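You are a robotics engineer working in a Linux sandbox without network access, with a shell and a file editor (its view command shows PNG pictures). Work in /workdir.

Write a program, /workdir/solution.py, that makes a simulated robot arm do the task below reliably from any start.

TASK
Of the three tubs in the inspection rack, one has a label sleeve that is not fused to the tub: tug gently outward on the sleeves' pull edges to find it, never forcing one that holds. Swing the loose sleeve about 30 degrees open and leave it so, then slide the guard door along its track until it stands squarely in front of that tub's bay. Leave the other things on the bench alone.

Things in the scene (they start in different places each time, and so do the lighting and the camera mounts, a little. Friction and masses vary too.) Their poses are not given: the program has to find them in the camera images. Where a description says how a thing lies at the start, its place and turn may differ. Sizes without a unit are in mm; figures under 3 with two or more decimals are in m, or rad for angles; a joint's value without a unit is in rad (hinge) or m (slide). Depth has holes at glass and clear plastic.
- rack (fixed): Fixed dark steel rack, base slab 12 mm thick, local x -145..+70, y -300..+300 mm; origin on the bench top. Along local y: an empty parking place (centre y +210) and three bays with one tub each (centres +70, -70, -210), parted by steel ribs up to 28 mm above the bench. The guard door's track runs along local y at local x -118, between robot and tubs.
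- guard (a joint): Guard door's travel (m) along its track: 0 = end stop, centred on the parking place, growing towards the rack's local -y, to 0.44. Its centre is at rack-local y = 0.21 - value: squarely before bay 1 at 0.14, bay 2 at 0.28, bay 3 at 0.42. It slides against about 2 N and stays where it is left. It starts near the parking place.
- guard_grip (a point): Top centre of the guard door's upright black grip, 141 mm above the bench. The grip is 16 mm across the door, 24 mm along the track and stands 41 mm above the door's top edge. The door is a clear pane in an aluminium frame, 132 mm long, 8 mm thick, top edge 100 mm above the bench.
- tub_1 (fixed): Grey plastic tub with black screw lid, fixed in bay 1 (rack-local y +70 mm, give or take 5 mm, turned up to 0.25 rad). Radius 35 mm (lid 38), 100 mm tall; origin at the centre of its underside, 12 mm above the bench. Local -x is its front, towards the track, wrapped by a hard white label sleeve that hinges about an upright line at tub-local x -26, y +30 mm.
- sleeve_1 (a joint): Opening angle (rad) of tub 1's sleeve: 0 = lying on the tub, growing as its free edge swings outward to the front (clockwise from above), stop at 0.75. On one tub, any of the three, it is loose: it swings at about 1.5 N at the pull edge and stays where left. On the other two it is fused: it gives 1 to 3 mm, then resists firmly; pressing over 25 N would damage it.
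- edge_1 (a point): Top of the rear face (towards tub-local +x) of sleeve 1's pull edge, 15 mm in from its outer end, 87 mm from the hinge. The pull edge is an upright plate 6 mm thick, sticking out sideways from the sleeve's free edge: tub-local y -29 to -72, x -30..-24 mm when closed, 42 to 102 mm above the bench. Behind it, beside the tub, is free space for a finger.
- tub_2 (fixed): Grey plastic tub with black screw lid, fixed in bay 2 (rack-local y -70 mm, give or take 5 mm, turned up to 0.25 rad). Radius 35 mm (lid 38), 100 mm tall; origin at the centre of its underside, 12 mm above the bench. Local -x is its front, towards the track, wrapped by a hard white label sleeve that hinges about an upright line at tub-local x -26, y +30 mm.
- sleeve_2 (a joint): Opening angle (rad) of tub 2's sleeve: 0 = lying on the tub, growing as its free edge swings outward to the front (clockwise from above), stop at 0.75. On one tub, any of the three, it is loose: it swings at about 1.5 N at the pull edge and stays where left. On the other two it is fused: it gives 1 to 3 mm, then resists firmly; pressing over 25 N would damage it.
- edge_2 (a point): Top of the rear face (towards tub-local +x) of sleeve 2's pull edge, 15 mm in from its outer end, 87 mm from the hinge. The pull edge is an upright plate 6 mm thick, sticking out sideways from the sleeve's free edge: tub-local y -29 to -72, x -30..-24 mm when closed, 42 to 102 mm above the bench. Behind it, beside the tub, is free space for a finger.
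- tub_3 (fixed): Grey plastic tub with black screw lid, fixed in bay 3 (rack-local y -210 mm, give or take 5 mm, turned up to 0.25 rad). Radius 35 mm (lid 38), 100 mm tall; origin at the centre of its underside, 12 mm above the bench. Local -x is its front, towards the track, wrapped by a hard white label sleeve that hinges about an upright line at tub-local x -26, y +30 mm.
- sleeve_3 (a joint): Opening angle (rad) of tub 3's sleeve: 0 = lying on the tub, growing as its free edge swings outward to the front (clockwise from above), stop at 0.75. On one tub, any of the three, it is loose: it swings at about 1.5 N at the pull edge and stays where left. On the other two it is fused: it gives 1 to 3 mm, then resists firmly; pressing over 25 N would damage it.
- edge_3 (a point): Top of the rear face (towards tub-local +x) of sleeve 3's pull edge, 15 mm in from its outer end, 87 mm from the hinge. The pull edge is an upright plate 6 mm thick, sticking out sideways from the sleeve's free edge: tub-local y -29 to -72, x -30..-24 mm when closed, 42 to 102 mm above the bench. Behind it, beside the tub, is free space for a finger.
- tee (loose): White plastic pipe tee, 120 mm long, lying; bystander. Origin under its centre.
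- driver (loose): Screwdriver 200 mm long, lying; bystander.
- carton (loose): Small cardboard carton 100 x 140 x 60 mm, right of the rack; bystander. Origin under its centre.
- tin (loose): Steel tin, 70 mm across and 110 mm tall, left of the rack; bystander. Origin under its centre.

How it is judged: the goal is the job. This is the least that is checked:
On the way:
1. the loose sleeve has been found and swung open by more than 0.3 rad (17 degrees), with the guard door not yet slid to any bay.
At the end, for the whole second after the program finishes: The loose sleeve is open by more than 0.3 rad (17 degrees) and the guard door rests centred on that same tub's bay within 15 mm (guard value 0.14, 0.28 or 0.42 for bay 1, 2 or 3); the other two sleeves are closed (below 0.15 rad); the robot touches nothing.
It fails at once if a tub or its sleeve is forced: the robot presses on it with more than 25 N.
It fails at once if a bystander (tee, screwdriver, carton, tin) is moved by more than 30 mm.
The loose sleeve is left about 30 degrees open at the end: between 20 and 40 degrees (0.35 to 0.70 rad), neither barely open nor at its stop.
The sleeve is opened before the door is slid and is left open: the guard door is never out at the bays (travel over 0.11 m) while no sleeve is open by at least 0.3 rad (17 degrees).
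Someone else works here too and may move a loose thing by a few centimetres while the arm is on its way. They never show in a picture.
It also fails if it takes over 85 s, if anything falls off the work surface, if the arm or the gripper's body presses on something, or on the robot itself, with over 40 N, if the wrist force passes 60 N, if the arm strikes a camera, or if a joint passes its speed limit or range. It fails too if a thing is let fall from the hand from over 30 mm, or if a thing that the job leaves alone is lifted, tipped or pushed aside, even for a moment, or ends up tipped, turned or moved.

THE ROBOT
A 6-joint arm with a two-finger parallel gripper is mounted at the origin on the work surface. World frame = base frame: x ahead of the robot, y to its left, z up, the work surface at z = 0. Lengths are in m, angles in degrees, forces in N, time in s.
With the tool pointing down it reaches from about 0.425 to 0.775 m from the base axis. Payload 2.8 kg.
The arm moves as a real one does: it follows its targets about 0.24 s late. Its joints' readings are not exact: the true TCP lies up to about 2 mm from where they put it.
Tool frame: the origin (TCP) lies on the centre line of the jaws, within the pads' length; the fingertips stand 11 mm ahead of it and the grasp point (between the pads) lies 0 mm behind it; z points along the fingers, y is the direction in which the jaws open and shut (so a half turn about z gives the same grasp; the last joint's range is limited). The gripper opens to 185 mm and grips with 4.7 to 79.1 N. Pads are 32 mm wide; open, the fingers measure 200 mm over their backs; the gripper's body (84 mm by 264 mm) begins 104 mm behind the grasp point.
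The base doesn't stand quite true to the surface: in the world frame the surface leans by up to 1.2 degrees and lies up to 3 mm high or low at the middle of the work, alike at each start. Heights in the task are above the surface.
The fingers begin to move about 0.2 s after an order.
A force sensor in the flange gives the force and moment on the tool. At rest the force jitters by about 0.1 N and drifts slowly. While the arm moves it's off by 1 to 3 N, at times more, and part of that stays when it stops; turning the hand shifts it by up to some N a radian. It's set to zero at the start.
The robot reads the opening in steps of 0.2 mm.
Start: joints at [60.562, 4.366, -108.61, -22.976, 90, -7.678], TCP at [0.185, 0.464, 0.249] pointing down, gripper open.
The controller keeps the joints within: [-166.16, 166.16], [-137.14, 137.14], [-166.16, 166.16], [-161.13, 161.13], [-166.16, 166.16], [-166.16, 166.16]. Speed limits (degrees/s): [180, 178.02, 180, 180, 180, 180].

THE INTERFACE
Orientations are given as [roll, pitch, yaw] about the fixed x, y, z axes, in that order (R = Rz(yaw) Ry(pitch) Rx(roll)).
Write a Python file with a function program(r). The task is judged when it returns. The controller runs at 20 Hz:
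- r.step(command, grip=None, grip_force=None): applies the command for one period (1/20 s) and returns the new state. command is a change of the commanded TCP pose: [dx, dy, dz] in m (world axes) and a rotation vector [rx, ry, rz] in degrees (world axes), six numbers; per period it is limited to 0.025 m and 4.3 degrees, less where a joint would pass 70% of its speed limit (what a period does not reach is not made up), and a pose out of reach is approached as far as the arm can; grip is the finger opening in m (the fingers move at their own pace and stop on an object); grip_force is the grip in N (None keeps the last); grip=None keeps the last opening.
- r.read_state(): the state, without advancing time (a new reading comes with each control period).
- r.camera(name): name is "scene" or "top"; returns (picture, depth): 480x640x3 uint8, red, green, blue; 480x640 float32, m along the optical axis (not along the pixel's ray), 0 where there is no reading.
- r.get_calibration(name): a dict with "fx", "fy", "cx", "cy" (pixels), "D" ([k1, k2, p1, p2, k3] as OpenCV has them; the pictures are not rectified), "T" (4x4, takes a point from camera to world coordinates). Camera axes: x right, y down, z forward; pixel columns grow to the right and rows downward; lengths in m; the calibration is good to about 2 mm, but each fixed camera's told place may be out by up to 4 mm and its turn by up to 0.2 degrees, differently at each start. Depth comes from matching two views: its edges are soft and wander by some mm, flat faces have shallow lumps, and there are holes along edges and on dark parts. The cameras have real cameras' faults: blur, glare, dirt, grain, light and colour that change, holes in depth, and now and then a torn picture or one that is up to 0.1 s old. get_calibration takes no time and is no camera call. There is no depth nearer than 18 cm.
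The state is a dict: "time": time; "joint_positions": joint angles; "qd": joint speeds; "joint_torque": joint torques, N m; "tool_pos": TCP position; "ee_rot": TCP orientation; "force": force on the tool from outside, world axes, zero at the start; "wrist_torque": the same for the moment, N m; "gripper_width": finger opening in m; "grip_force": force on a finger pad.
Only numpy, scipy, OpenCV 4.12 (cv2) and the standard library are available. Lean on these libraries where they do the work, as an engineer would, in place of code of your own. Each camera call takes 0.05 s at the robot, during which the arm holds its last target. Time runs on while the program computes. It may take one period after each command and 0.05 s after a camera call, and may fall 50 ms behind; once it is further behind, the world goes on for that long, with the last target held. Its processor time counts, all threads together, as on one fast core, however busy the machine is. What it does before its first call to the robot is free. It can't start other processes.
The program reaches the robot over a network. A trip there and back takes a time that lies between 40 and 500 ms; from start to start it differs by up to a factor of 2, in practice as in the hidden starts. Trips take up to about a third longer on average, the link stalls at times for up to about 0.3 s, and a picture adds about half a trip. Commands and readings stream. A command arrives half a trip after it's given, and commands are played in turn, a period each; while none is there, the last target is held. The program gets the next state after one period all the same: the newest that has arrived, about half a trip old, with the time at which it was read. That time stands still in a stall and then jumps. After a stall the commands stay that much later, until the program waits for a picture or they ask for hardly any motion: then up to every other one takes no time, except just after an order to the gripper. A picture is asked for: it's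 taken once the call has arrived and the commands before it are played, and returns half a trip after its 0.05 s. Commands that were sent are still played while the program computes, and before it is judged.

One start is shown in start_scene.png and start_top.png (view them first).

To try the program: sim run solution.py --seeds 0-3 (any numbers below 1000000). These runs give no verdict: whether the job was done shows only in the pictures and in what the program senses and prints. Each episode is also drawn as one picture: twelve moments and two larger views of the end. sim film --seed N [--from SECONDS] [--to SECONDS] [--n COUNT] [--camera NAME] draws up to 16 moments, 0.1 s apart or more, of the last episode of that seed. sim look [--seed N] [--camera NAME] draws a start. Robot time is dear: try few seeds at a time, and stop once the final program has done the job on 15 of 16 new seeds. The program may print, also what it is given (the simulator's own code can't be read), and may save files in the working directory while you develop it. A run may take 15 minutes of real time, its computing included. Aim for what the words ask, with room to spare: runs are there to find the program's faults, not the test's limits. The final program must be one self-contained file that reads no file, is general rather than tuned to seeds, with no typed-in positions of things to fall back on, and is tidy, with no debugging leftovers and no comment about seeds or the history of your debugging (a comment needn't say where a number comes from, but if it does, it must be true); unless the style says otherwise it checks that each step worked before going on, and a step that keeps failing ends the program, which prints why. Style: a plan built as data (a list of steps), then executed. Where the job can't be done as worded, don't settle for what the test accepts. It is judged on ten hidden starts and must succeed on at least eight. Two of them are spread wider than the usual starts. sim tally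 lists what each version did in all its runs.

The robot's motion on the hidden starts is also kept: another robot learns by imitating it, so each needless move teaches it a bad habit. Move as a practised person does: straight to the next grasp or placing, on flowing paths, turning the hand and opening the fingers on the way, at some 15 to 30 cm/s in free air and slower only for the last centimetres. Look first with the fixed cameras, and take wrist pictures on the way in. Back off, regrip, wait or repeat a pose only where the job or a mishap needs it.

View /workdir/start_scene.png

View /workdir/start_top.png

```bash
cd /workdir; ls -la; sim --help; sim run --help; sim look --help; sim film --help; python3 -c "import numpy,scipy,cv2;print(numpy.__version__,scipy.__version__,cv2.__version__)"; python3 -c "import matplotlib"; nproc
```

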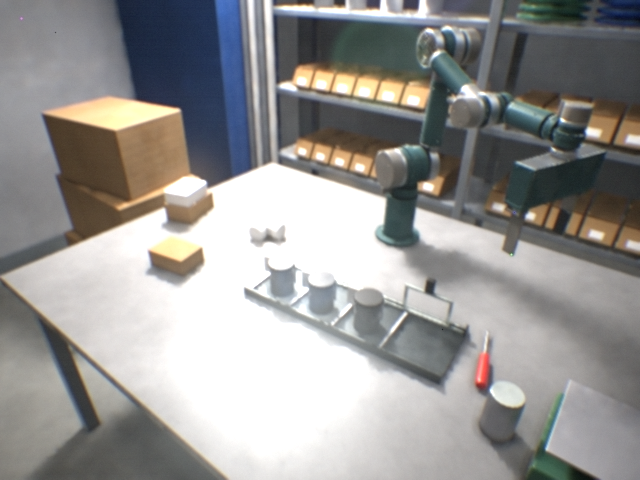

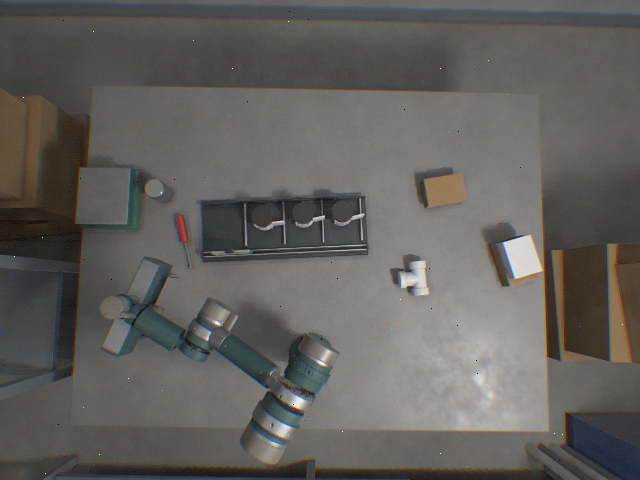

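```text
total 760
drwxr-xr-x  3 agent agent   4096 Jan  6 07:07 .
drwxr-xr-x 23 root  root    4096 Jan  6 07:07 ..
drwxr-xr-x  2 agent agent   4096 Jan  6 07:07 pics
-rw-r--r--  1 agent agent 360992 Jan  1  1970 start_scene.png
-rw-r--r--  1 agent agent 398581 Jan  1  1970 start_top.png
usage: sim [-h] {run,look,film,tally} ...

positional arguments:
  {run,look,film,tally}

options:
  -h, --help            show this help message and exit
usage: sim run [-h] [--seeds SEEDS] [--film] program

positional arguments:
  program

options:
  -h, --help     show this help message and exit
  --seeds SEEDS
  --film
usage: sim look [-h] [--seed SEED] [--camera CAMERA]

options:
  -h, --help       show this help message and exit
  --seed SEED
  --camera CAMERA
usage: sim film [-h] [--seed SEED] [--from START] [--to STOP] [--n N]
                [--camera CAMERA]

options:
  -h, --help       show this help message and exit
  --seed SEED
  --from START
  --to STOP
  --n N
  --camera CAMERA
2.3.5 1.16.1 4.12.0
4
Traceback (most recent call last):
  File "<string>", line 1, in <module>
    import matplotlib
ModuleNotFoundError: No module named 'matplotlib'
```

```bash
cd /workdir; mkdir -p data; cat > cap.py <<'E'
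import numpy as np, pickle, os, time
def program(r):
    d={'state':r.read_state()}
    for n in ('top','scene'):
        d[n]=[r.camera(n) for _ in range(4)]
        d[n+'_cal']=r.get_calibration(n)
    d['state2']=r.read_state()
    print(d['state'],d['state2']['time'],d['top_cal'],d['scene_cal'])
    k=int(abs(np.array(d['top_cal']['T'])[0,3])*1e7)
    print('key',k)
    pickle.dump(d,open(f'/workdir/data/c{k}.pkl','wb'))
E
sim run cap.py --seeds 0-5; ls data pics
```

```text
seed 0: ran (2.46 s)
  peaks (forces smoothed over 0.04 s; joint_speed as a share of its limit): {'wrist_N': 0.15, 'joint_speed': 0.0}
  printed:
    {'time': 0.0, 'joint_positions': array([  60.56139051,    4.39688204, -108.65807667,  -22.94568103,
             90.00021882,   -7.67848187]), 'qd': array([ 0.03230603, -0.01082959, -0.0227674 , -0.04088678, -0.04075691,
            0.01923293]), 'joint_torque': array([-1.57459538e-02, -2.01366833e+01,  2.38425366e+01, -5.43829683e+00,
           -4.14185753e-03,  8.70142749e-03]), 'tool_pos': array([0.18512145, 0.46397644, 0.24872156]), 'ee_rot': array([-1.79985182e+02,  1.08268601e-01,  6.82398862e+01]), 'force': array([0., 0., 0.]), 'wrist_torque': array([-3.47422843e-05, -4.88835040e-04,  2.95701399e-04]), 'grip_force': 0.0, 'gripper_width': 0.184646} 1.125 {'fx': 463.7066666666666, 'fy': 463.8733333333333, 'cx': 321.42, 'cy': 239.59333333333333, 'D': array([ 8.700e-03, -5.664e-02, -3.500e-04,  8.000e-05,  3.764e-02]), 'T': array([[-0.00587602, -0.99246292,  0.12240433,  0.23152488],
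           [-0.99988931,  0.00415807, -0.01428577, -0.02185849],
           [ 0.01366913, -0.12247472, -0.9923775 ,  1.67807093],
           [ 0.        ,  0.        ,  0.        ,  1.        ]])} {'fx': 435.75, 'fy': 434.58, 'cx': 321.75, 'cy': 248.39, 'D': array([-0.05182,  0.05373,  0.00024,  0.00125, -0.01751]), 'T': array([[-6.11958031e-01,  4.39549570e-01, -6.57497942e-01,
             1.23537427e+00],
           [ 7.90890188e-01,  3.39809096e-01, -5.08942521e-01,
             6.08047149e-01],
           [-2.81684810e-04, -8.31460134e-01, -5.55584347e-01,
             7.89885056e-01],
           [ 0.00000000e+00,  0.00000000e+00,  0.00000000e+00,
             1.00000000e+00]])}
    key 2315248
seed 1: ran (2.43 s)
  peaks (forces smoothed over 0.04 s; joint_speed as a share of its limit): {'wrist_N': 0.15, 'joint_speed': 0.0}
  printed:
    {'time': 0.0, 'joint_positions': array([  60.56178118,    4.39724008, -108.6586215 ,  -22.94606991,
             90.00032918,   -7.67744852]), 'qd': array([ 0.00204458,  0.01050262, -0.01631315, -0.0244953 ,  0.04345127,
            0.05741593]), 'joint_torque': array([-1.10223592e-02, -2.01652468e+01,  2.38533175e+01, -5.43506198e+00,
            1.99285290e-02,  2.02729422e-02]), 'tool_pos': array([0.18511692, 0.46397634, 0.24871546]), 'ee_rot': array([-1.79985006e+02,  1.08763507e-01,  6.82392436e+01]), 'force': array([0., 0., 0.]), 'wrist_torque': array([0.00566588, 0.00377703, 0.00213496]), 'grip_force': 0.0, 'gripper_width': 0.184646} 1.1 {'fx': 463.7066666666666, 'fy': 463.8733333333333, 'cx': 321.42, 'cy': 239.59333333333333, 'D': array([ 8.700e-03, -5.664e-02, -3.500e-04,  8.000e-05,  3.764e-02]), 'T': array([[-0.02007957, -0.99150502,  0.12850919,  0.21659713],
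           [-0.99975443,  0.01870684, -0.01188016, -0.01175489],
           [ 0.00937523, -0.12871618, -0.99163716,  1.70066171],
           [ 0.        ,  0.        ,  0.        ,  1.        ]])} {'fx': 435.75, 'fy': 434.58, 'cx': 321.75, 'cy': 248.39, 'D': array([-0.05182,  0.05373,  0.00024,  0.00125, -0.01751]), 'T': array([[-5.91889571e-01,  4.39384636e-01, -6.75727665e-01,
             1.23713429e+00],
           [ 8.06018665e-01,  3.21819124e-01, -4.96755839e-01,
             5.85589877e-01],
           [-8.04797963e-04, -8.38673711e-01, -5.44633601e-01,
             7.53698443e-01],
           [ 0.00000000e+00,  0.00000000e+00,  0.00000000e+00,
             1.00000000e+00]])}
    key 2165971
seed 2: ran (2.63 s)
  peaks (forces smoothed over 0.04 s; joint_speed as a share of its limit): {'wrist_N': 0.15, 'joint_speed': 0.0}
  printed:
    {'time': 0.0, 'joint_positions': array([  60.56230703,    4.39725345, -108.65837024,  -22.94571746,
             89.99990413,   -7.67713509]), 'qd': array([-0.00341251, -0.01681926,  0.04888356, -0.00688512,  0.02224727,
           -0.01294443]), 'joint_torque': array([-1.56677025e-02, -2.01844476e+01,  2.38416854e+01, -5.43873107e+00,
           -2.16535589e-03, -1.57021612e-02]), 'tool_pos': array([0.1851144 , 0.46397705, 0.24871609]), 'ee_rot': array([-1.79985413e+02,  1.08933893e-01,  6.82394561e+01]), 'force': array([0., 0., 0.]), 'wrist_torque': array([-8.69776261e-05,  8.23128008e-04,  6.20715441e-04]), 'grip_force': 0.0, 'gripper_width': 0.184646} 1.2833 {'fx': 463.7066666666666, 'fy': 463.8733333333333, 'cx': 321.42, 'cy': 239.59333333333333, 'D': array([ 8.700e-03, -5.664e-02, -3.500e-04,  8.000e-05,  3.764e-02]), 'T': array([[ 0.01497311, -0.99195811,  0.12567784,  0.22628685],
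           [-0.99935012, -0.01896821, -0.0306521 ,  0.00619405],
           [ 0.03278948, -0.12513721, -0.99159746,  1.70346505],
           [ 0.        ,  0.        ,  0.        ,  1.        ]])} {'fx': 435.75, 'fy': 434.58, 'cx': 321.75, 'cy': 248.39, 'D': array([-0.05182,  0.05373,  0.00024,  0.00125, -0.01751]), 'T': array([[-0.60698434,  0.44860104, -0.65599323,  1.25526643],
           [ 0.79418496,  0.31229512, -0.5212888 ,  0.61243679],
           [-0.02898721, -0.83739409, -0.54583044,  0.77748852],
           [ 0.        ,  0.        ,  0.        ,  1.        ]])}
    key 2262868
seed 3: ran (2.65 s)
  peaks (forces smoothed over 0.04 s; joint_speed as a share of its limit): {'wrist_N': 0.15, 'joint_speed': 0.0}
  printed:
    {'time': 0.0, 'joint_positions': array([  60.56192812,    4.39718316, -108.65876044,  -22.94576186,
             90.00085498,   -7.67765437]), 'qd': array([-0.01061921,  0.02465307,  0.02584459,  0.00182587, -0.01291348,
           -0.00266791]), 'joint_torque': array([-3.38988552e-02, -2.02167067e+01,  2.38367781e+01, -5.41429335e+00,
            8.11353026e-03, -3.13527498e-03]), 'tool_pos': array([0.18511243, 0.46397598, 0.24871368]), 'ee_rot': array([-1.79984432e+02,  1.09079769e-01,  6.82395965e+01]), 'force': array([0., 0., 0.]), 'wrist_torque': array([-0.00446043,  0.00069863,  0.0034003 ]), 'grip_force': 0.0, 'gripper_width': 0.184646} 1.3083 {'fx': 463.7066666666666, 'fy': 463.8733333333333, 'cx': 321.42, 'cy': 239.59333333333333, 'D': array([ 8.700e-03, -5.664e-02, -3.500e-04,  8.000e-05,  3.764e-02]), 'T': array([[ 0.02323234, -0.9943303 ,  0.10376664,  0.23955581],
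           [-0.99970185, -0.02388645, -0.00506525, -0.0107109 ],
           [ 0.00751515, -0.10361803, -0.99458877,  1.70494977],
           [ 0.        ,  0.        ,  0.        ,  1.        ]])} {'fx': 435.75, 'fy': 434.58, 'cx': 321.75, 'cy': 248.39, 'D': array([-0.05182,  0.05373,  0.00024,  0.00125, -0.01751]), 'T': array([[-0.60478096,  0.44515624, -0.66036044,  1.25384521],
           [ 0.79627309,  0.32368183, -0.51105699,  0.59655998],
           [-0.01375353, -0.83490479, -0.55022254,  0.77882609],
           [ 0.        ,  0.        ,  0.        ,  1.        ]])}
    key 2395558
seed 4: ran (2.56 s)
  peaks (forces smoothed over 0.04 s; joint_speed as a share of its limit): {'wrist_N': 0.15, 'joint_speed': 0.0}
  printed:
    {'time': 0.0, 'joint_positions': array([  60.56187325,    4.39725653, -108.65848056,  -22.9454486 ,
             90.00041067,   -7.677681  ]), 'qd': array([ 0.00564049,  0.01315098,  0.00860846, -0.04220735, -0.02446624,
            0.02964236]), 'joint_torque': array([-1.94664756e-02, -2.02013484e+01,  2.38366805e+01, -5.43009299e+00,
           -2.16456392e-02, -1.19313772e-02]), 'tool_pos': array([0.18511486, 0.46397509, 0.24871417]), 'ee_rot': array([-1.79984858e+02,  1.09244909e-01,  6.82395683e+01]), 'force': array([0., 0., 0.]), 'wrist_torque': array([ 0.00079125, -0.00147989,  0.00692517]), 'grip_force': 0.0, 'gripper_width': 0.184646} 1.225 {'fx': 463.7066666666666, 'fy': 463.8733333333333, 'cx': 321.42, 'cy': 239.59333333333333, 'D': array([ 8.700e-03, -5.664e-02, -3.500e-04,  8.000e-05,  3.764e-02]), 'T': array([[ 1.32660498e-02, -9.91382722e-01,  1.30323865e-01,
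             2.17263161e-01],
           [-9.99906785e-01, -1.35738533e-02, -1.47379329e-03,
            -2.45125076e-02],
           [ 3.23009023e-03, -1.30292165e-01, -9.91470382e-01,
             1.70508334e+00],
           [ 0.00000000e+00,  0.00000000e+00,  0.00000000e+00,
             1.00000000e+00]])} {'fx': 435.75, 'fy': 434.58, 'cx': 321.75, 'cy': 248.39, 'D': array([-0.05182,  0.05373,  0.00024,  0.00125, -0.01751]), 'T': array([[-0.59319212,  0.43925694, -0.67466766,  1.25161993],
           [ 0.80492763,  0.30835418, -0.50696075,  0.62222088],
           [-0.01464944, -0.84378377, -0.53648331,  0.77643985],
           [ 0.        ,  0.        ,  0.        ,  1.        ]])}
    key 2172631
seed 5: ran (2.63 s)
  peaks (forces smoothed over 0.04 s; joint_speed as a share of its limit): {'wrist_N': 0.15, 'joint_speed': 0.0}
  printed:
    {'time': 0.0, 'joint_positions': array([  60.56195755,    4.39684228, -108.65858214,  -22.94635763,
             90.00048489,   -7.67817189]), 'qd': array([ 0.02231423,  0.04897241, -0.0002789 , -0.06173183,  0.00921844,
            0.01854488]), 'joint_torque': array([-1.73118813e-02, -2.02412710e+01,  2.38148630e+01, -5.42005329e+00,
           -2.74919264e-02,  1.01295179e-02]), 'tool_pos': array([0.1851157 , 0.46397876, 0.24872028]), 'ee_rot': array([-1.79984947e+02,  1.08024123e-01,  6.82401432e+01]), 'force': array([0., 0., 0.]), 'wrist_torque': array([-0.00666472, -0.00234406, -0.00056859]), 'grip_force': 0.0, 'gripper_width': 0.184646} 1.2917 {'fx': 463.7066666666666, 'fy': 463.8733333333333, 'cx': 321.42, 'cy': 239.59333333333333, 'D': array([ 8.700e-03, -5.664e-02, -3.500e-04,  8.000e-05,  3.764e-02]), 'T': array([[-1.47127724e-02, -9.92811578e-01,  1.18780066e-01,
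             2.25471431e-01],
           [-9.99595149e-01,  1.17109726e-02, -2.59305019e-02,
             6.30297027e-04],
           [ 2.43530724e-02, -1.19113488e-01, -9.92581939e-01,
             1.69181144e+00],
           [ 0.00000000e+00,  0.00000000e+00,  0.00000000e+00,
             1.00000000e+00]])} {'fx': 435.75, 'fy': 434.58, 'cx': 321.75, 'cy': 248.39, 'D': array([-0.05182,  0.05373,  0.00024,  0.00125, -0.01751]), 'T': array([[-0.62417661,  0.41952381, -0.6590928 ,  1.24069032],
           [ 0.78117659,  0.34905767, -0.51761171,  0.59441086],
           [ 0.01291096, -0.83794899, -0.54559581,  0.77673744],
           [ 0.        ,  0.        ,  0.        ,  1.        ]])}
    key 2254714
6 run
data:
c2165971.pkl
c2172631.pkl
c2254714.pkl
c2262868.pkl
c2315248.pkl
c2395558.pkl

pics:
```

```bash
cd /workdir; cat > viz.py <<'E'
import pickle,glob,cv2,numpy as np
def cloud(dep,cal):
    K=np.array([[cal['fx'],0,cal['cx']],[0,cal['fy'],cal['cy']],[0,0,1]])
    u,v=np.meshgrid(np.arange(640.),np.arange(480.))
    p=cv2.undistortPoints(np.stack([u,v],-1).reshape(-1,1,2),K,cal['D']).reshape(480,640,2)
    P=np.dstack([p*dep[...,None],dep]);T=cal['T']
    return P@T[:3,:3].T+T[:3,3]
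if __name__=='__main__':
  for n,(x0,x1,y0,y1) in (('top',(170,410,160,290)),('scene',(210,500,230,400))):
    rows=[]
    for f in sorted(glob.glob('data/c*.pkl')):
        d=pickle.load(open(f,'rb'))
        im,dep=d[n][0]
        z=cloud(dep,d[n+'_cal'])[...,2]
        zc=cv2.applyColorMap(np.clip((z+.02)/.17*255,0,255).astype(np.uint8),cv2.COLORMAP_TURBO);zc[dep==0]=0
        rows.append(np.hstack([im[y0:y1,x0:x1,::-1],zc[y0:y1,x0:x1]]))
    for k in (0,1):
        cv2.imwrite(f'v_{n}{k}.png',cv2.resize(np.vstack(rows[3*k:3*k+3]),None,fx=3.4,fy=3.4,interpolation=cv2.INTER_CUBIC))
E
python3 viz.py
```

View /workdir/v_top0.png

View /workdir/v_top1.png

View /workdir/v_scene0.png

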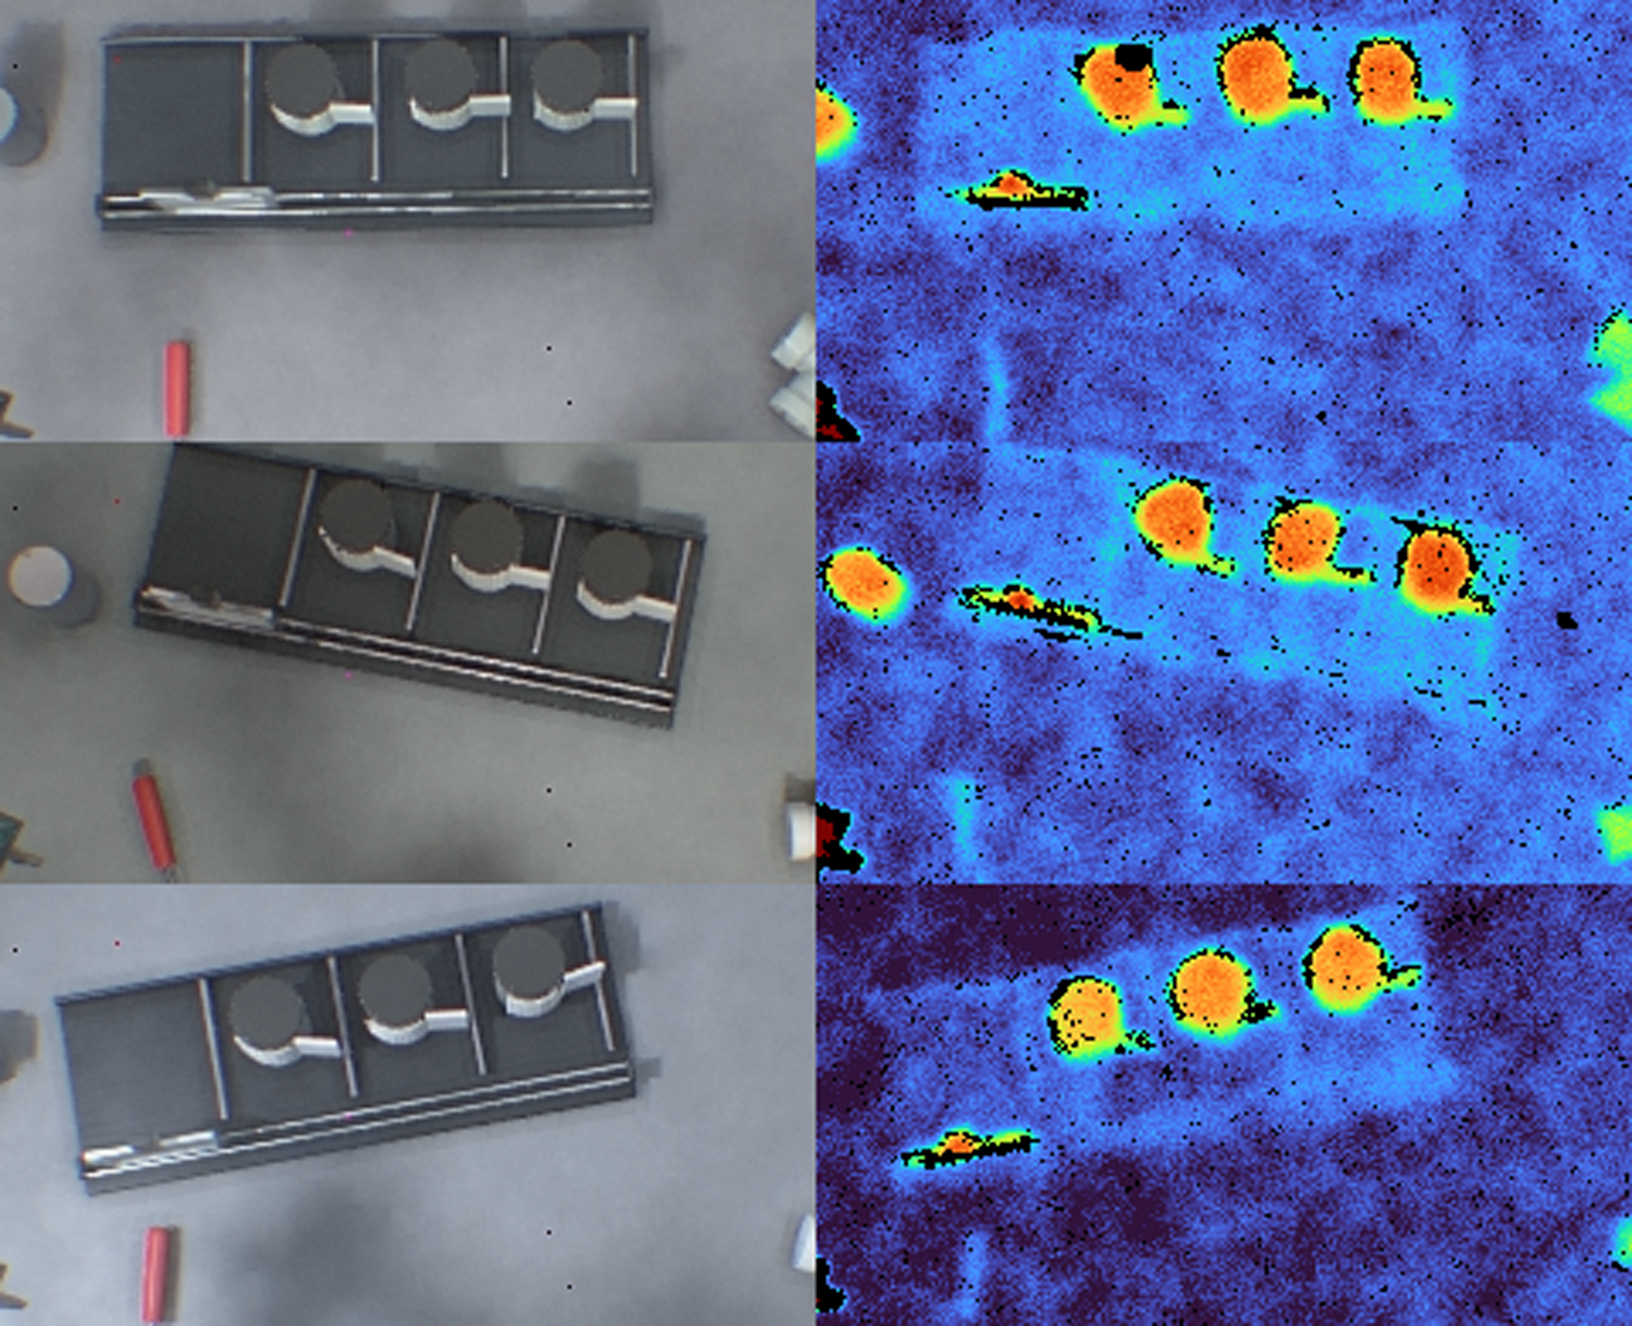

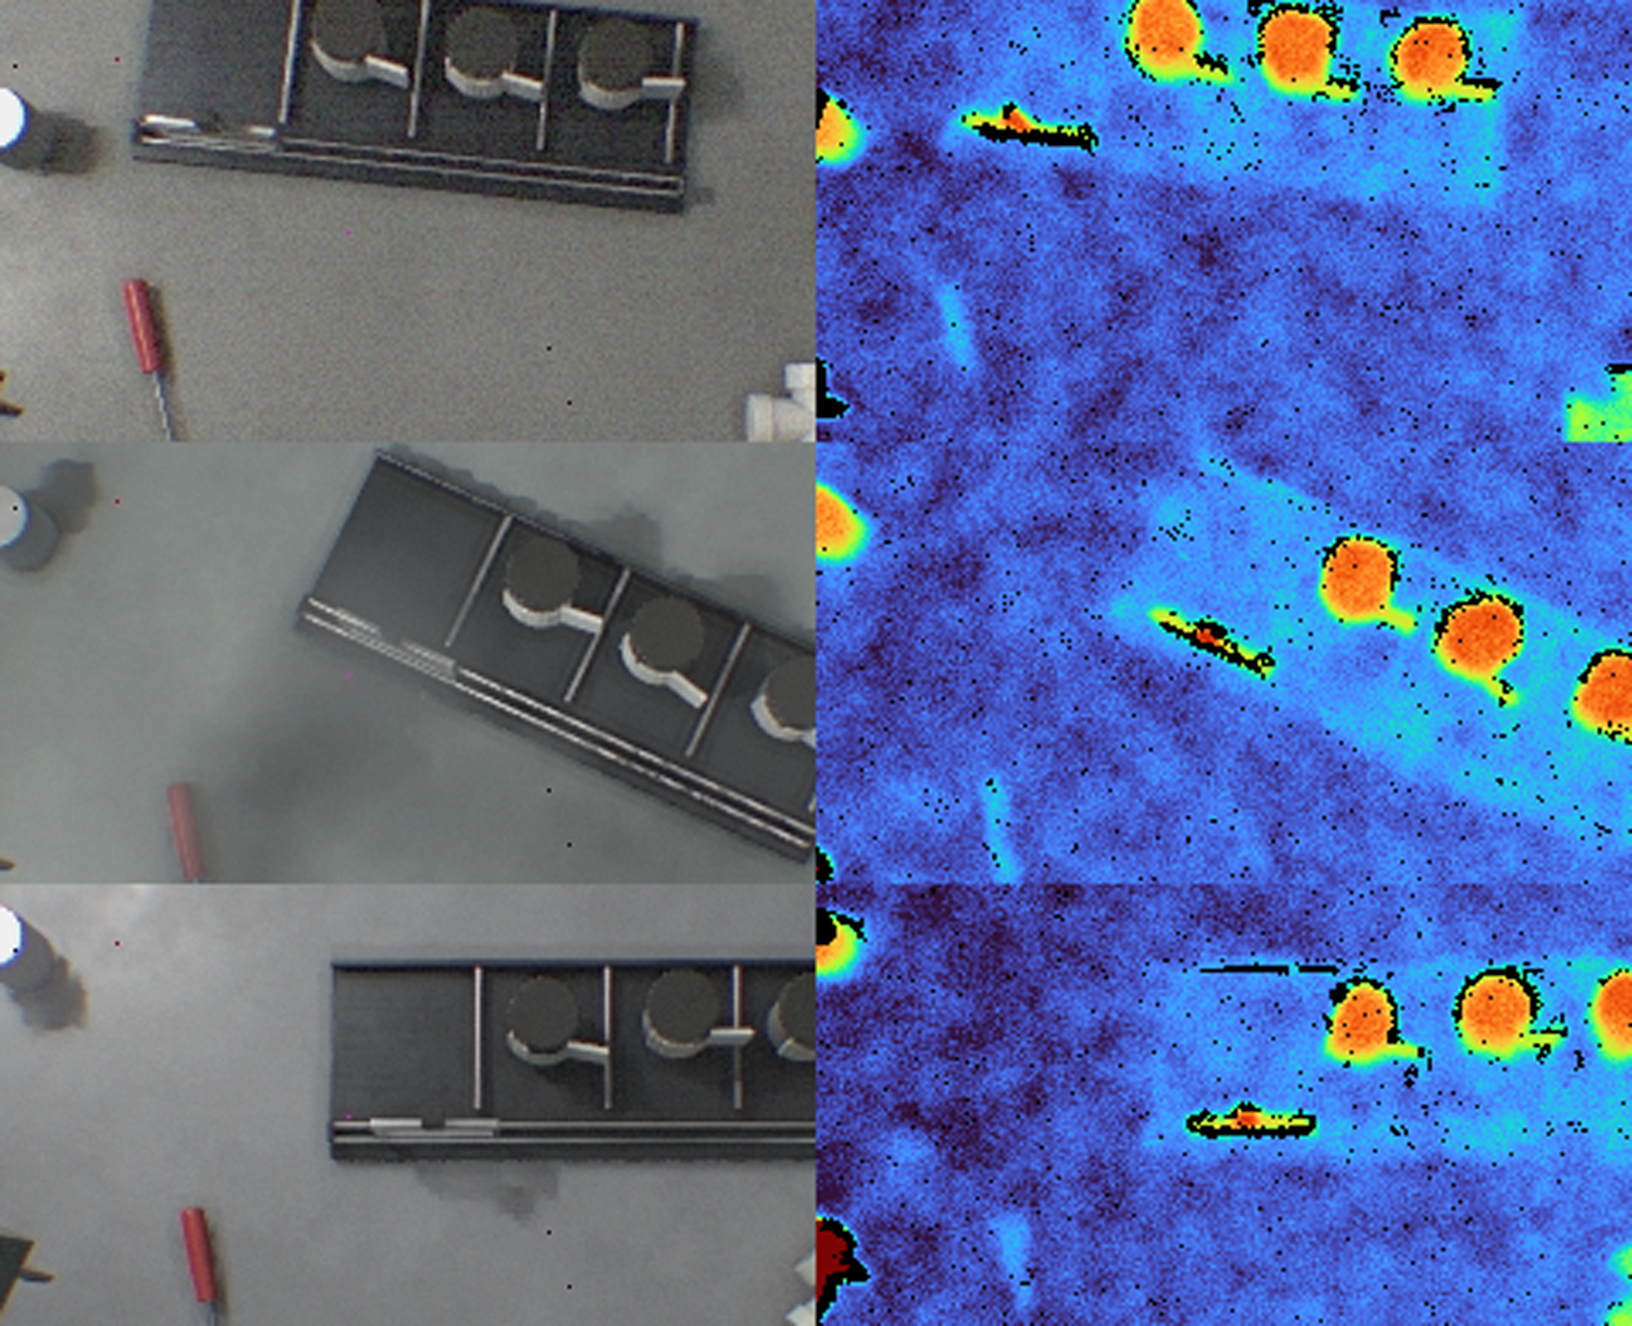

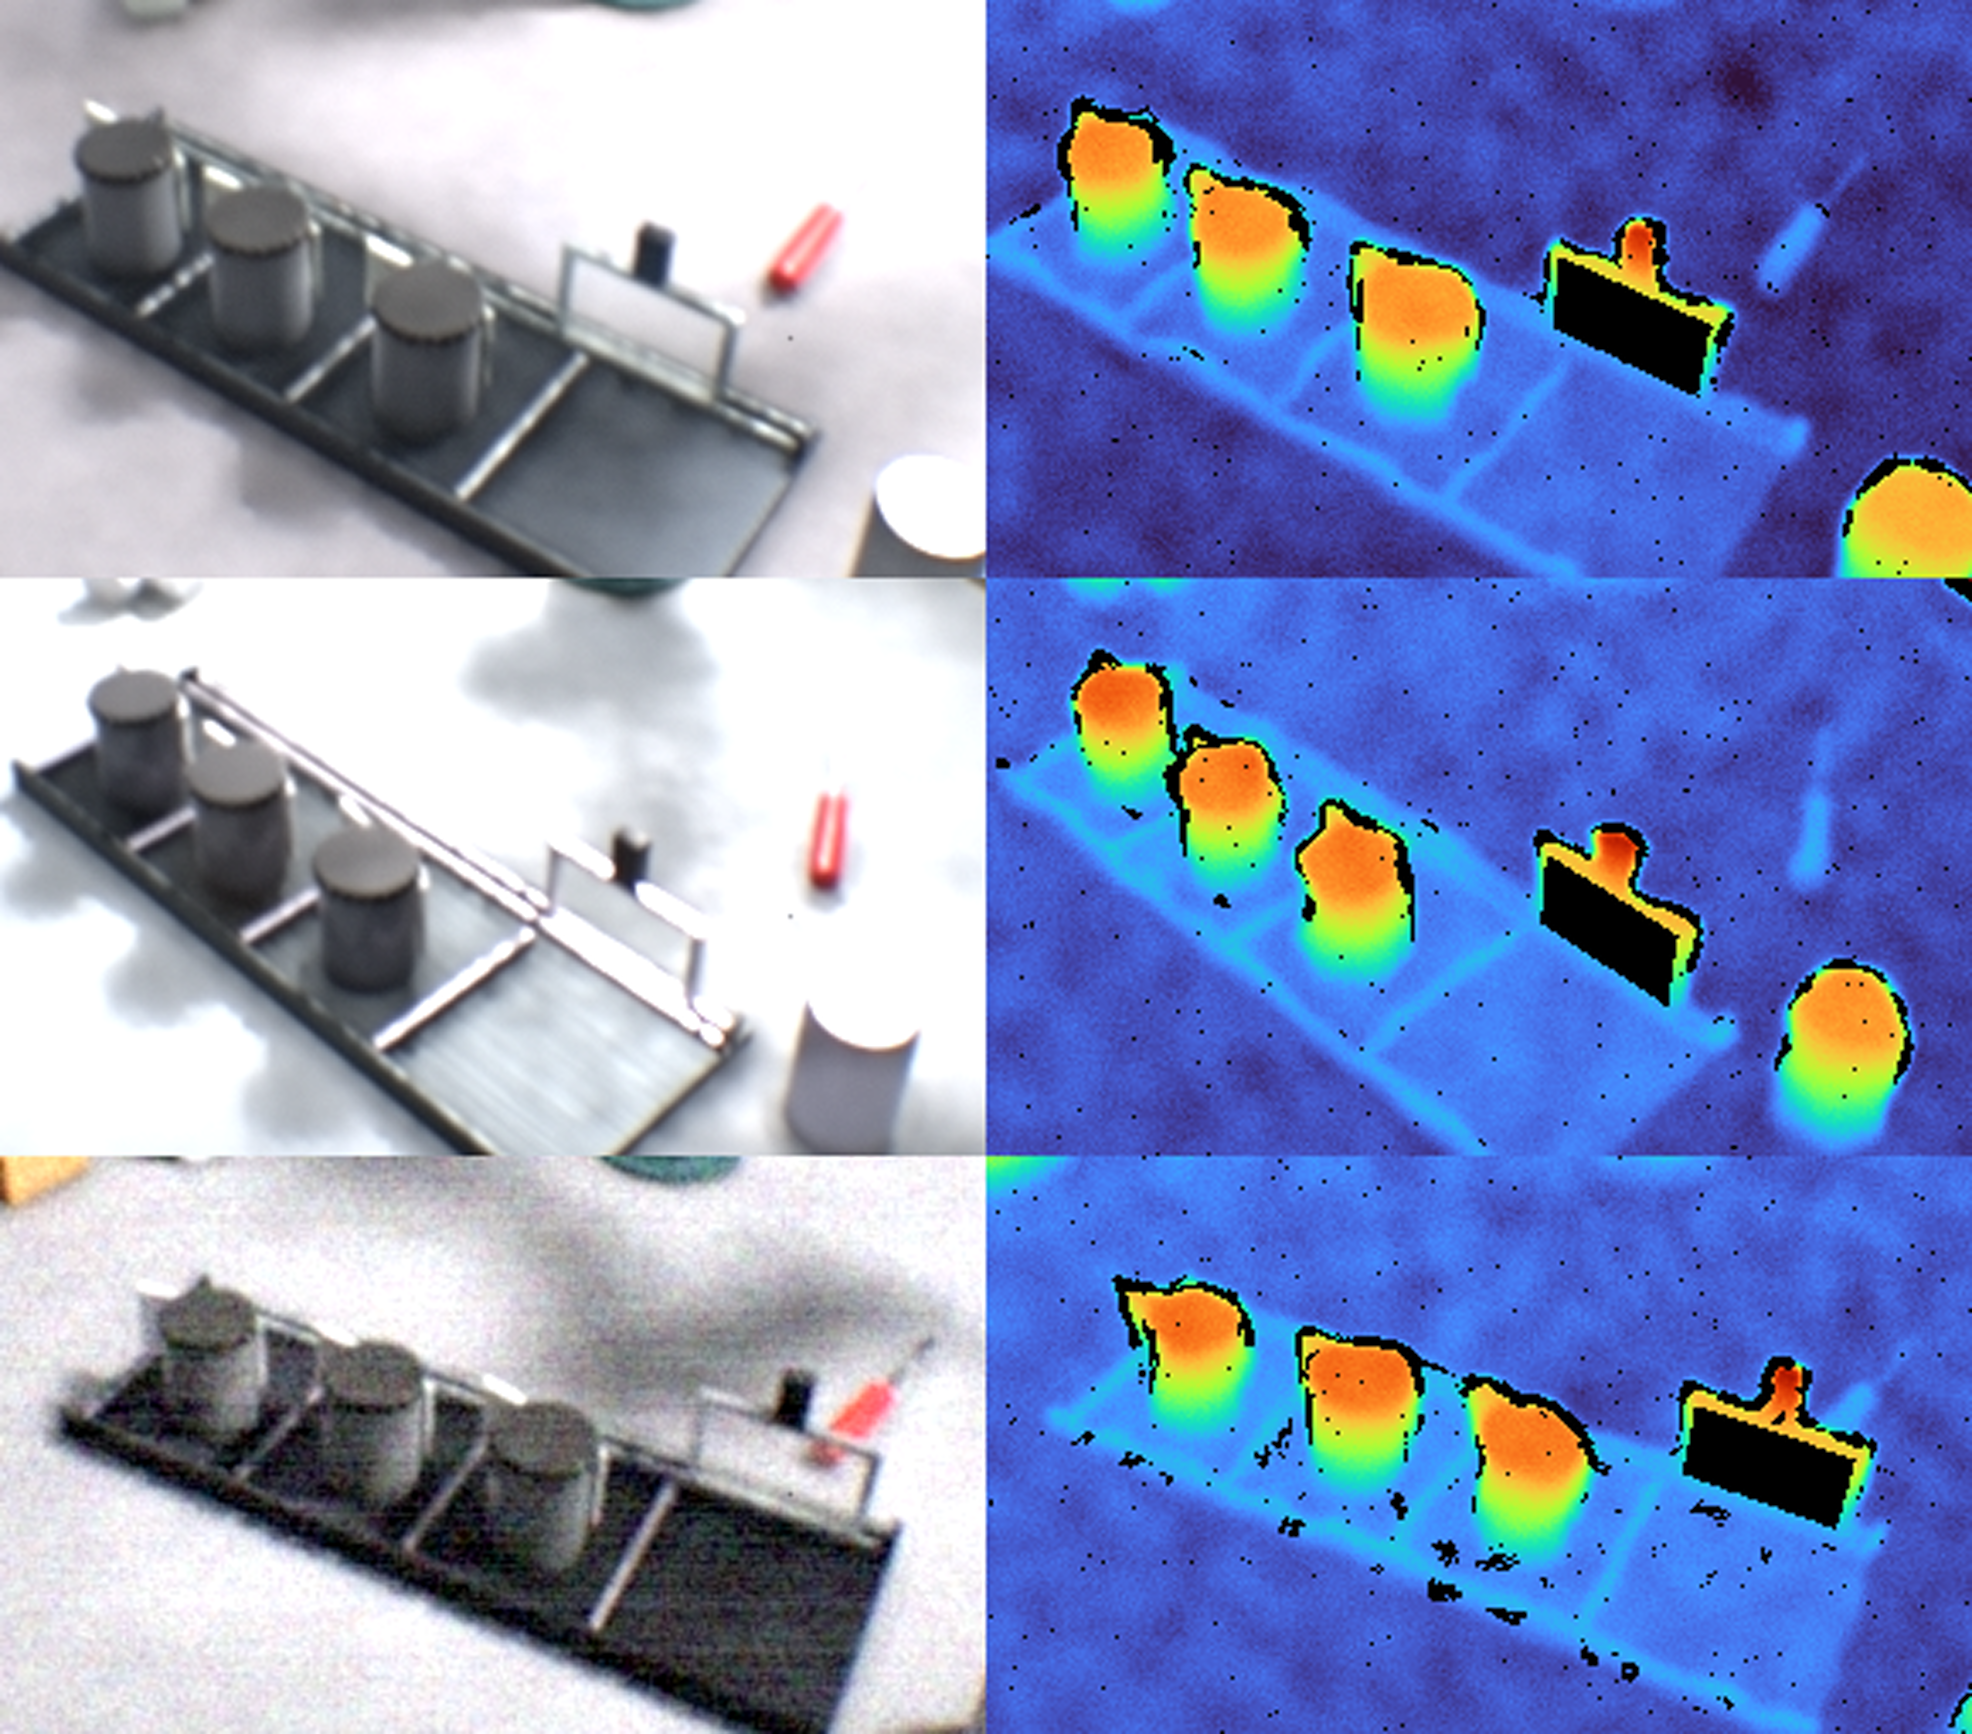

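```bash
cd /workdir; cat > explore.py <<'E'
import pickle,glob,cv2,numpy as np,itertools
from viz import cloud
from scipy import ndimage as ni, optimize as so
def proj(P,cal):
    K=np.array([[cal['fx'],0,cal['cx']],[0,cal['fy'],cal['cy']],[0,0,1]]);T=np.linalg.inv(cal['T'])
    return cv2.projectPoints(P.reshape(-1,3),cv2.Rodrigues(T[:3,:3])[0],T[:3,3],K,cal['D'])[0].reshape(*P.shape[:-1],2).astype(np.float32)
def plane(P):
    m=(abs(P[:,2])<.03)&(P[:,0]>.25)&(P[:,0]<.9)&(abs(P[:,1])<.5);Q=P[m][::5]
    A=np.c_[Q[:,0]-.6,Q[:,1],np.ones(len(Q))];k=np.ones(len(Q),bool)
    for t in (.01,.007,.005,.005):
        c=np.linalg.lstsq(A[k],Q[k,2],rcond=None)[0];k=abs(A@c-Q[:,2])<t
    return c
rows=[]
for f in sorted(glob.glob('data/c*.pkl')):
    d=pickle.load(open(f,'rb'));C={};PL={}
    for n in ('top','scene'):
        D=np.array([x[1] for x in d[n]]);dep=D.sum(0)/np.maximum((D>0).sum(0),1)
        P=cloud(dep,d[n+'_cal'])[dep>0];c=plane(P);PL[n]=c
        P[:,2]-=np.c_[P[:,0]-.6,P[:,1],np.ones(len(P))]@c;C[n]=P
        print(n,(c*1000).round(1),'tnoise',np.median(abs(D[0]-D[1])[200:300,250:350]))
    P=C['top'];Q=P[(abs(P[:,2]-.112)<.012)&(P[:,0]>.3)]
    H=np.histogram2d(Q[:,0],Q[:,1],bins=(200,300),range=((0,1),(-.75,.75)))[0]
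    from scipy.ndimage import gaussian_filter as g, maximum_filter as mf
    S=g(H,4);pk=np.argwhere((S==mf(S,15))&(S>1))*.005+[.0025,-.7475]
    best=min(itertools.permutations(pk,3),key=lambda t:abs(np.linalg.norm(t[0]-t[2])-.28)+np.linalg.norm(t[0]+t[2]-2*t[1])+(t[0][1]<t[2][1]))
    cs=[]
    for c in best:
        for _ in range(5):c=Q[np.linalg.norm(Q[:,:2]-c,axis=1)<.045,:2].mean(0)
        cs.append(c)
        R=C['scene'];r=np.linalg.norm(R[:,:2]-c,axis=1)
        W=R[(r<.05)&(R[:,2]>.04)&(R[:,2]<.09)&((R[:,:2]-c)@[.75,.66]>0)]
        s=so.least_squares(lambda p:np.linalg.norm(W[:,:2]-p,axis=1)-.035,c,loss='soft_l1',f_scale=.002).x
        print('  ',c.round(3),'scene-top',((s-c)*1000).round(1),'lid z',np.median(R[(r<.02)&(R[:,2]>.09),2]).round(4),np.median(P[np.linalg.norm(P[:,:2]-c,axis=1)<.02,2]).round(4))
    cs=np.array(cs);ey=cs[0]-cs[2];ey/=np.linalg.norm(ey);ex=np.array([ey[1],-ey[0]]);o=cs.mean(0)+.07*ey
    print(f,'rack',o.round(3),np.degrees(np.arctan2(ex[1],ex[0])).round(1))
    im=np.mean([x[0] for x in d['top']],0).astype(np.uint8)[...,::-1]
    y,x=np.meshgrid(np.arange(330,-330,-.8)/1e3,np.arange(100,-180,-.8)/1e3)
    xy=o+x[...,None]*ex+y[...,None]*ey;c=PL['top'];z0=(xy[...,0]-.6)*c[0]+xy[...,1]*c[1]+c[2]
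    row=[]
    for z in (.025,.102):
        uv=proj(np.dstack([xy,z0+z]),d['top_cal']);I=cv2.remap(np.ascontiguousarray(im),uv,None,cv2.INTER_CUBIC)
        for yy in range(-280,281,70):
            for xx in (70,0,-118,-145):cv2.circle(I,(int((330-yy)/.8),int((100-xx)/.8)),1,(0,0,255),-1)
        row.append(I)
    rows.append(np.hstack(row))
cv2.imwrite('o.png',np.vstack(rows[:4]))
E
python3 explore.py
```

View /workdir/o.png

```text
top [-5.  -9.1 -2.2] tnoise 0.0047629476
scene [ -3.5 -10.4  -8.4] tnoise 0.0041220784
   [0.624 0.184] scene-top [ 7.7 -5.1] lid z 0.1132 0.115
   [0.631 0.044] scene-top [  5.7 -10.4] lid z 0.1116 0.1125
   [ 0.624 -0.091] scene-top [ 8. -7.] lid z 0.1109 0.1128
data/c2165971.pkl rack [0.626 0.116] 0.1
top [ -7.4 -12.1  -0.7] tnoise 0.0051772594
scene [ -6.3 -10.9  -2.8] tnoise 0.004510522
   [0.631 0.138] scene-top [4.3 7. ] lid z 0.1125 0.1105
   [0.609 0.006] scene-top [4.9 1.3] lid z 0.1117 0.1104
   [ 0.58  -0.131] scene-top [7.4 2.8] lid z 0.1139 0.1157
data/c2172631.pkl rack [0.62  0.073] -10.9
top [ -6.9 -10.8 -12.8] tnoise 0.0051345825
scene [ -6.7 -13.3  -0.9] tnoise 0.0041789412
   [0.565 0.21 ] scene-top [3.9 2.6] lid z 0.1113 0.1134
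   [0.59  0.082] scene-top [ 0.8 -1.2] lid z 0.1131 0.1152
   [ 0.617 -0.059] scene-top [4.7 0.8] lid z 0.1103 0.114
data/c2254714.pkl rack [0.578 0.146] 10.9
top [ -0.4 -11.6  -1.6] tnoise 0.0048108697
scene [ -5.1  -8.5 -10.3] tnoise 0.003957212
   [0.681 0.137] scene-top [-5.1  0.8] lid z 0.1108 0.1135
   [ 0.665 -0.002] scene-top [-5.3 -1.5] lid z 0.1117 0.112
   [ 0.659 -0.143] scene-top [-8.8 -0.2] lid z 0.1132 0.11
data/c2262868.pkl rack [0.674 0.067] -4.6
top [ -5.2 -13.1  -0. ] tnoise 0.0047347546
scene [ -9.4 -10.4   2.7] tnoise 0.004297495
   [ 0.567 -0.071] scene-top [-4.4 -2.3] lid z 0.1111 0.1091
   [ 0.506 -0.197] scene-top [-4.8  5.4] lid z 0.1122 0.1121
   [ 0.447 -0.331] scene-top [-4.9  0.3] lid z 0.113 0.1107
data/c2315248.pkl rack [ 0.536 -0.136] -24.8
top [ -7.2 -15.5  -2.9] tnoise 0.0049185753
scene [ -3.9 -14.5  -3.3] tnoise 0.0038617253
   [ 0.547 -0.046] scene-top [6.5 6.2] lid z 0.1118 0.1126
   [ 0.561 -0.183] scene-top [ 5.9 -3.6] lid z 0.1103 0.111
   [ 0.565 -0.321] scene-top [0.6 3.2] lid z 0.1123 0.1088
data/c2395558.pkl rack [ 0.553 -0.113] 3.9
```

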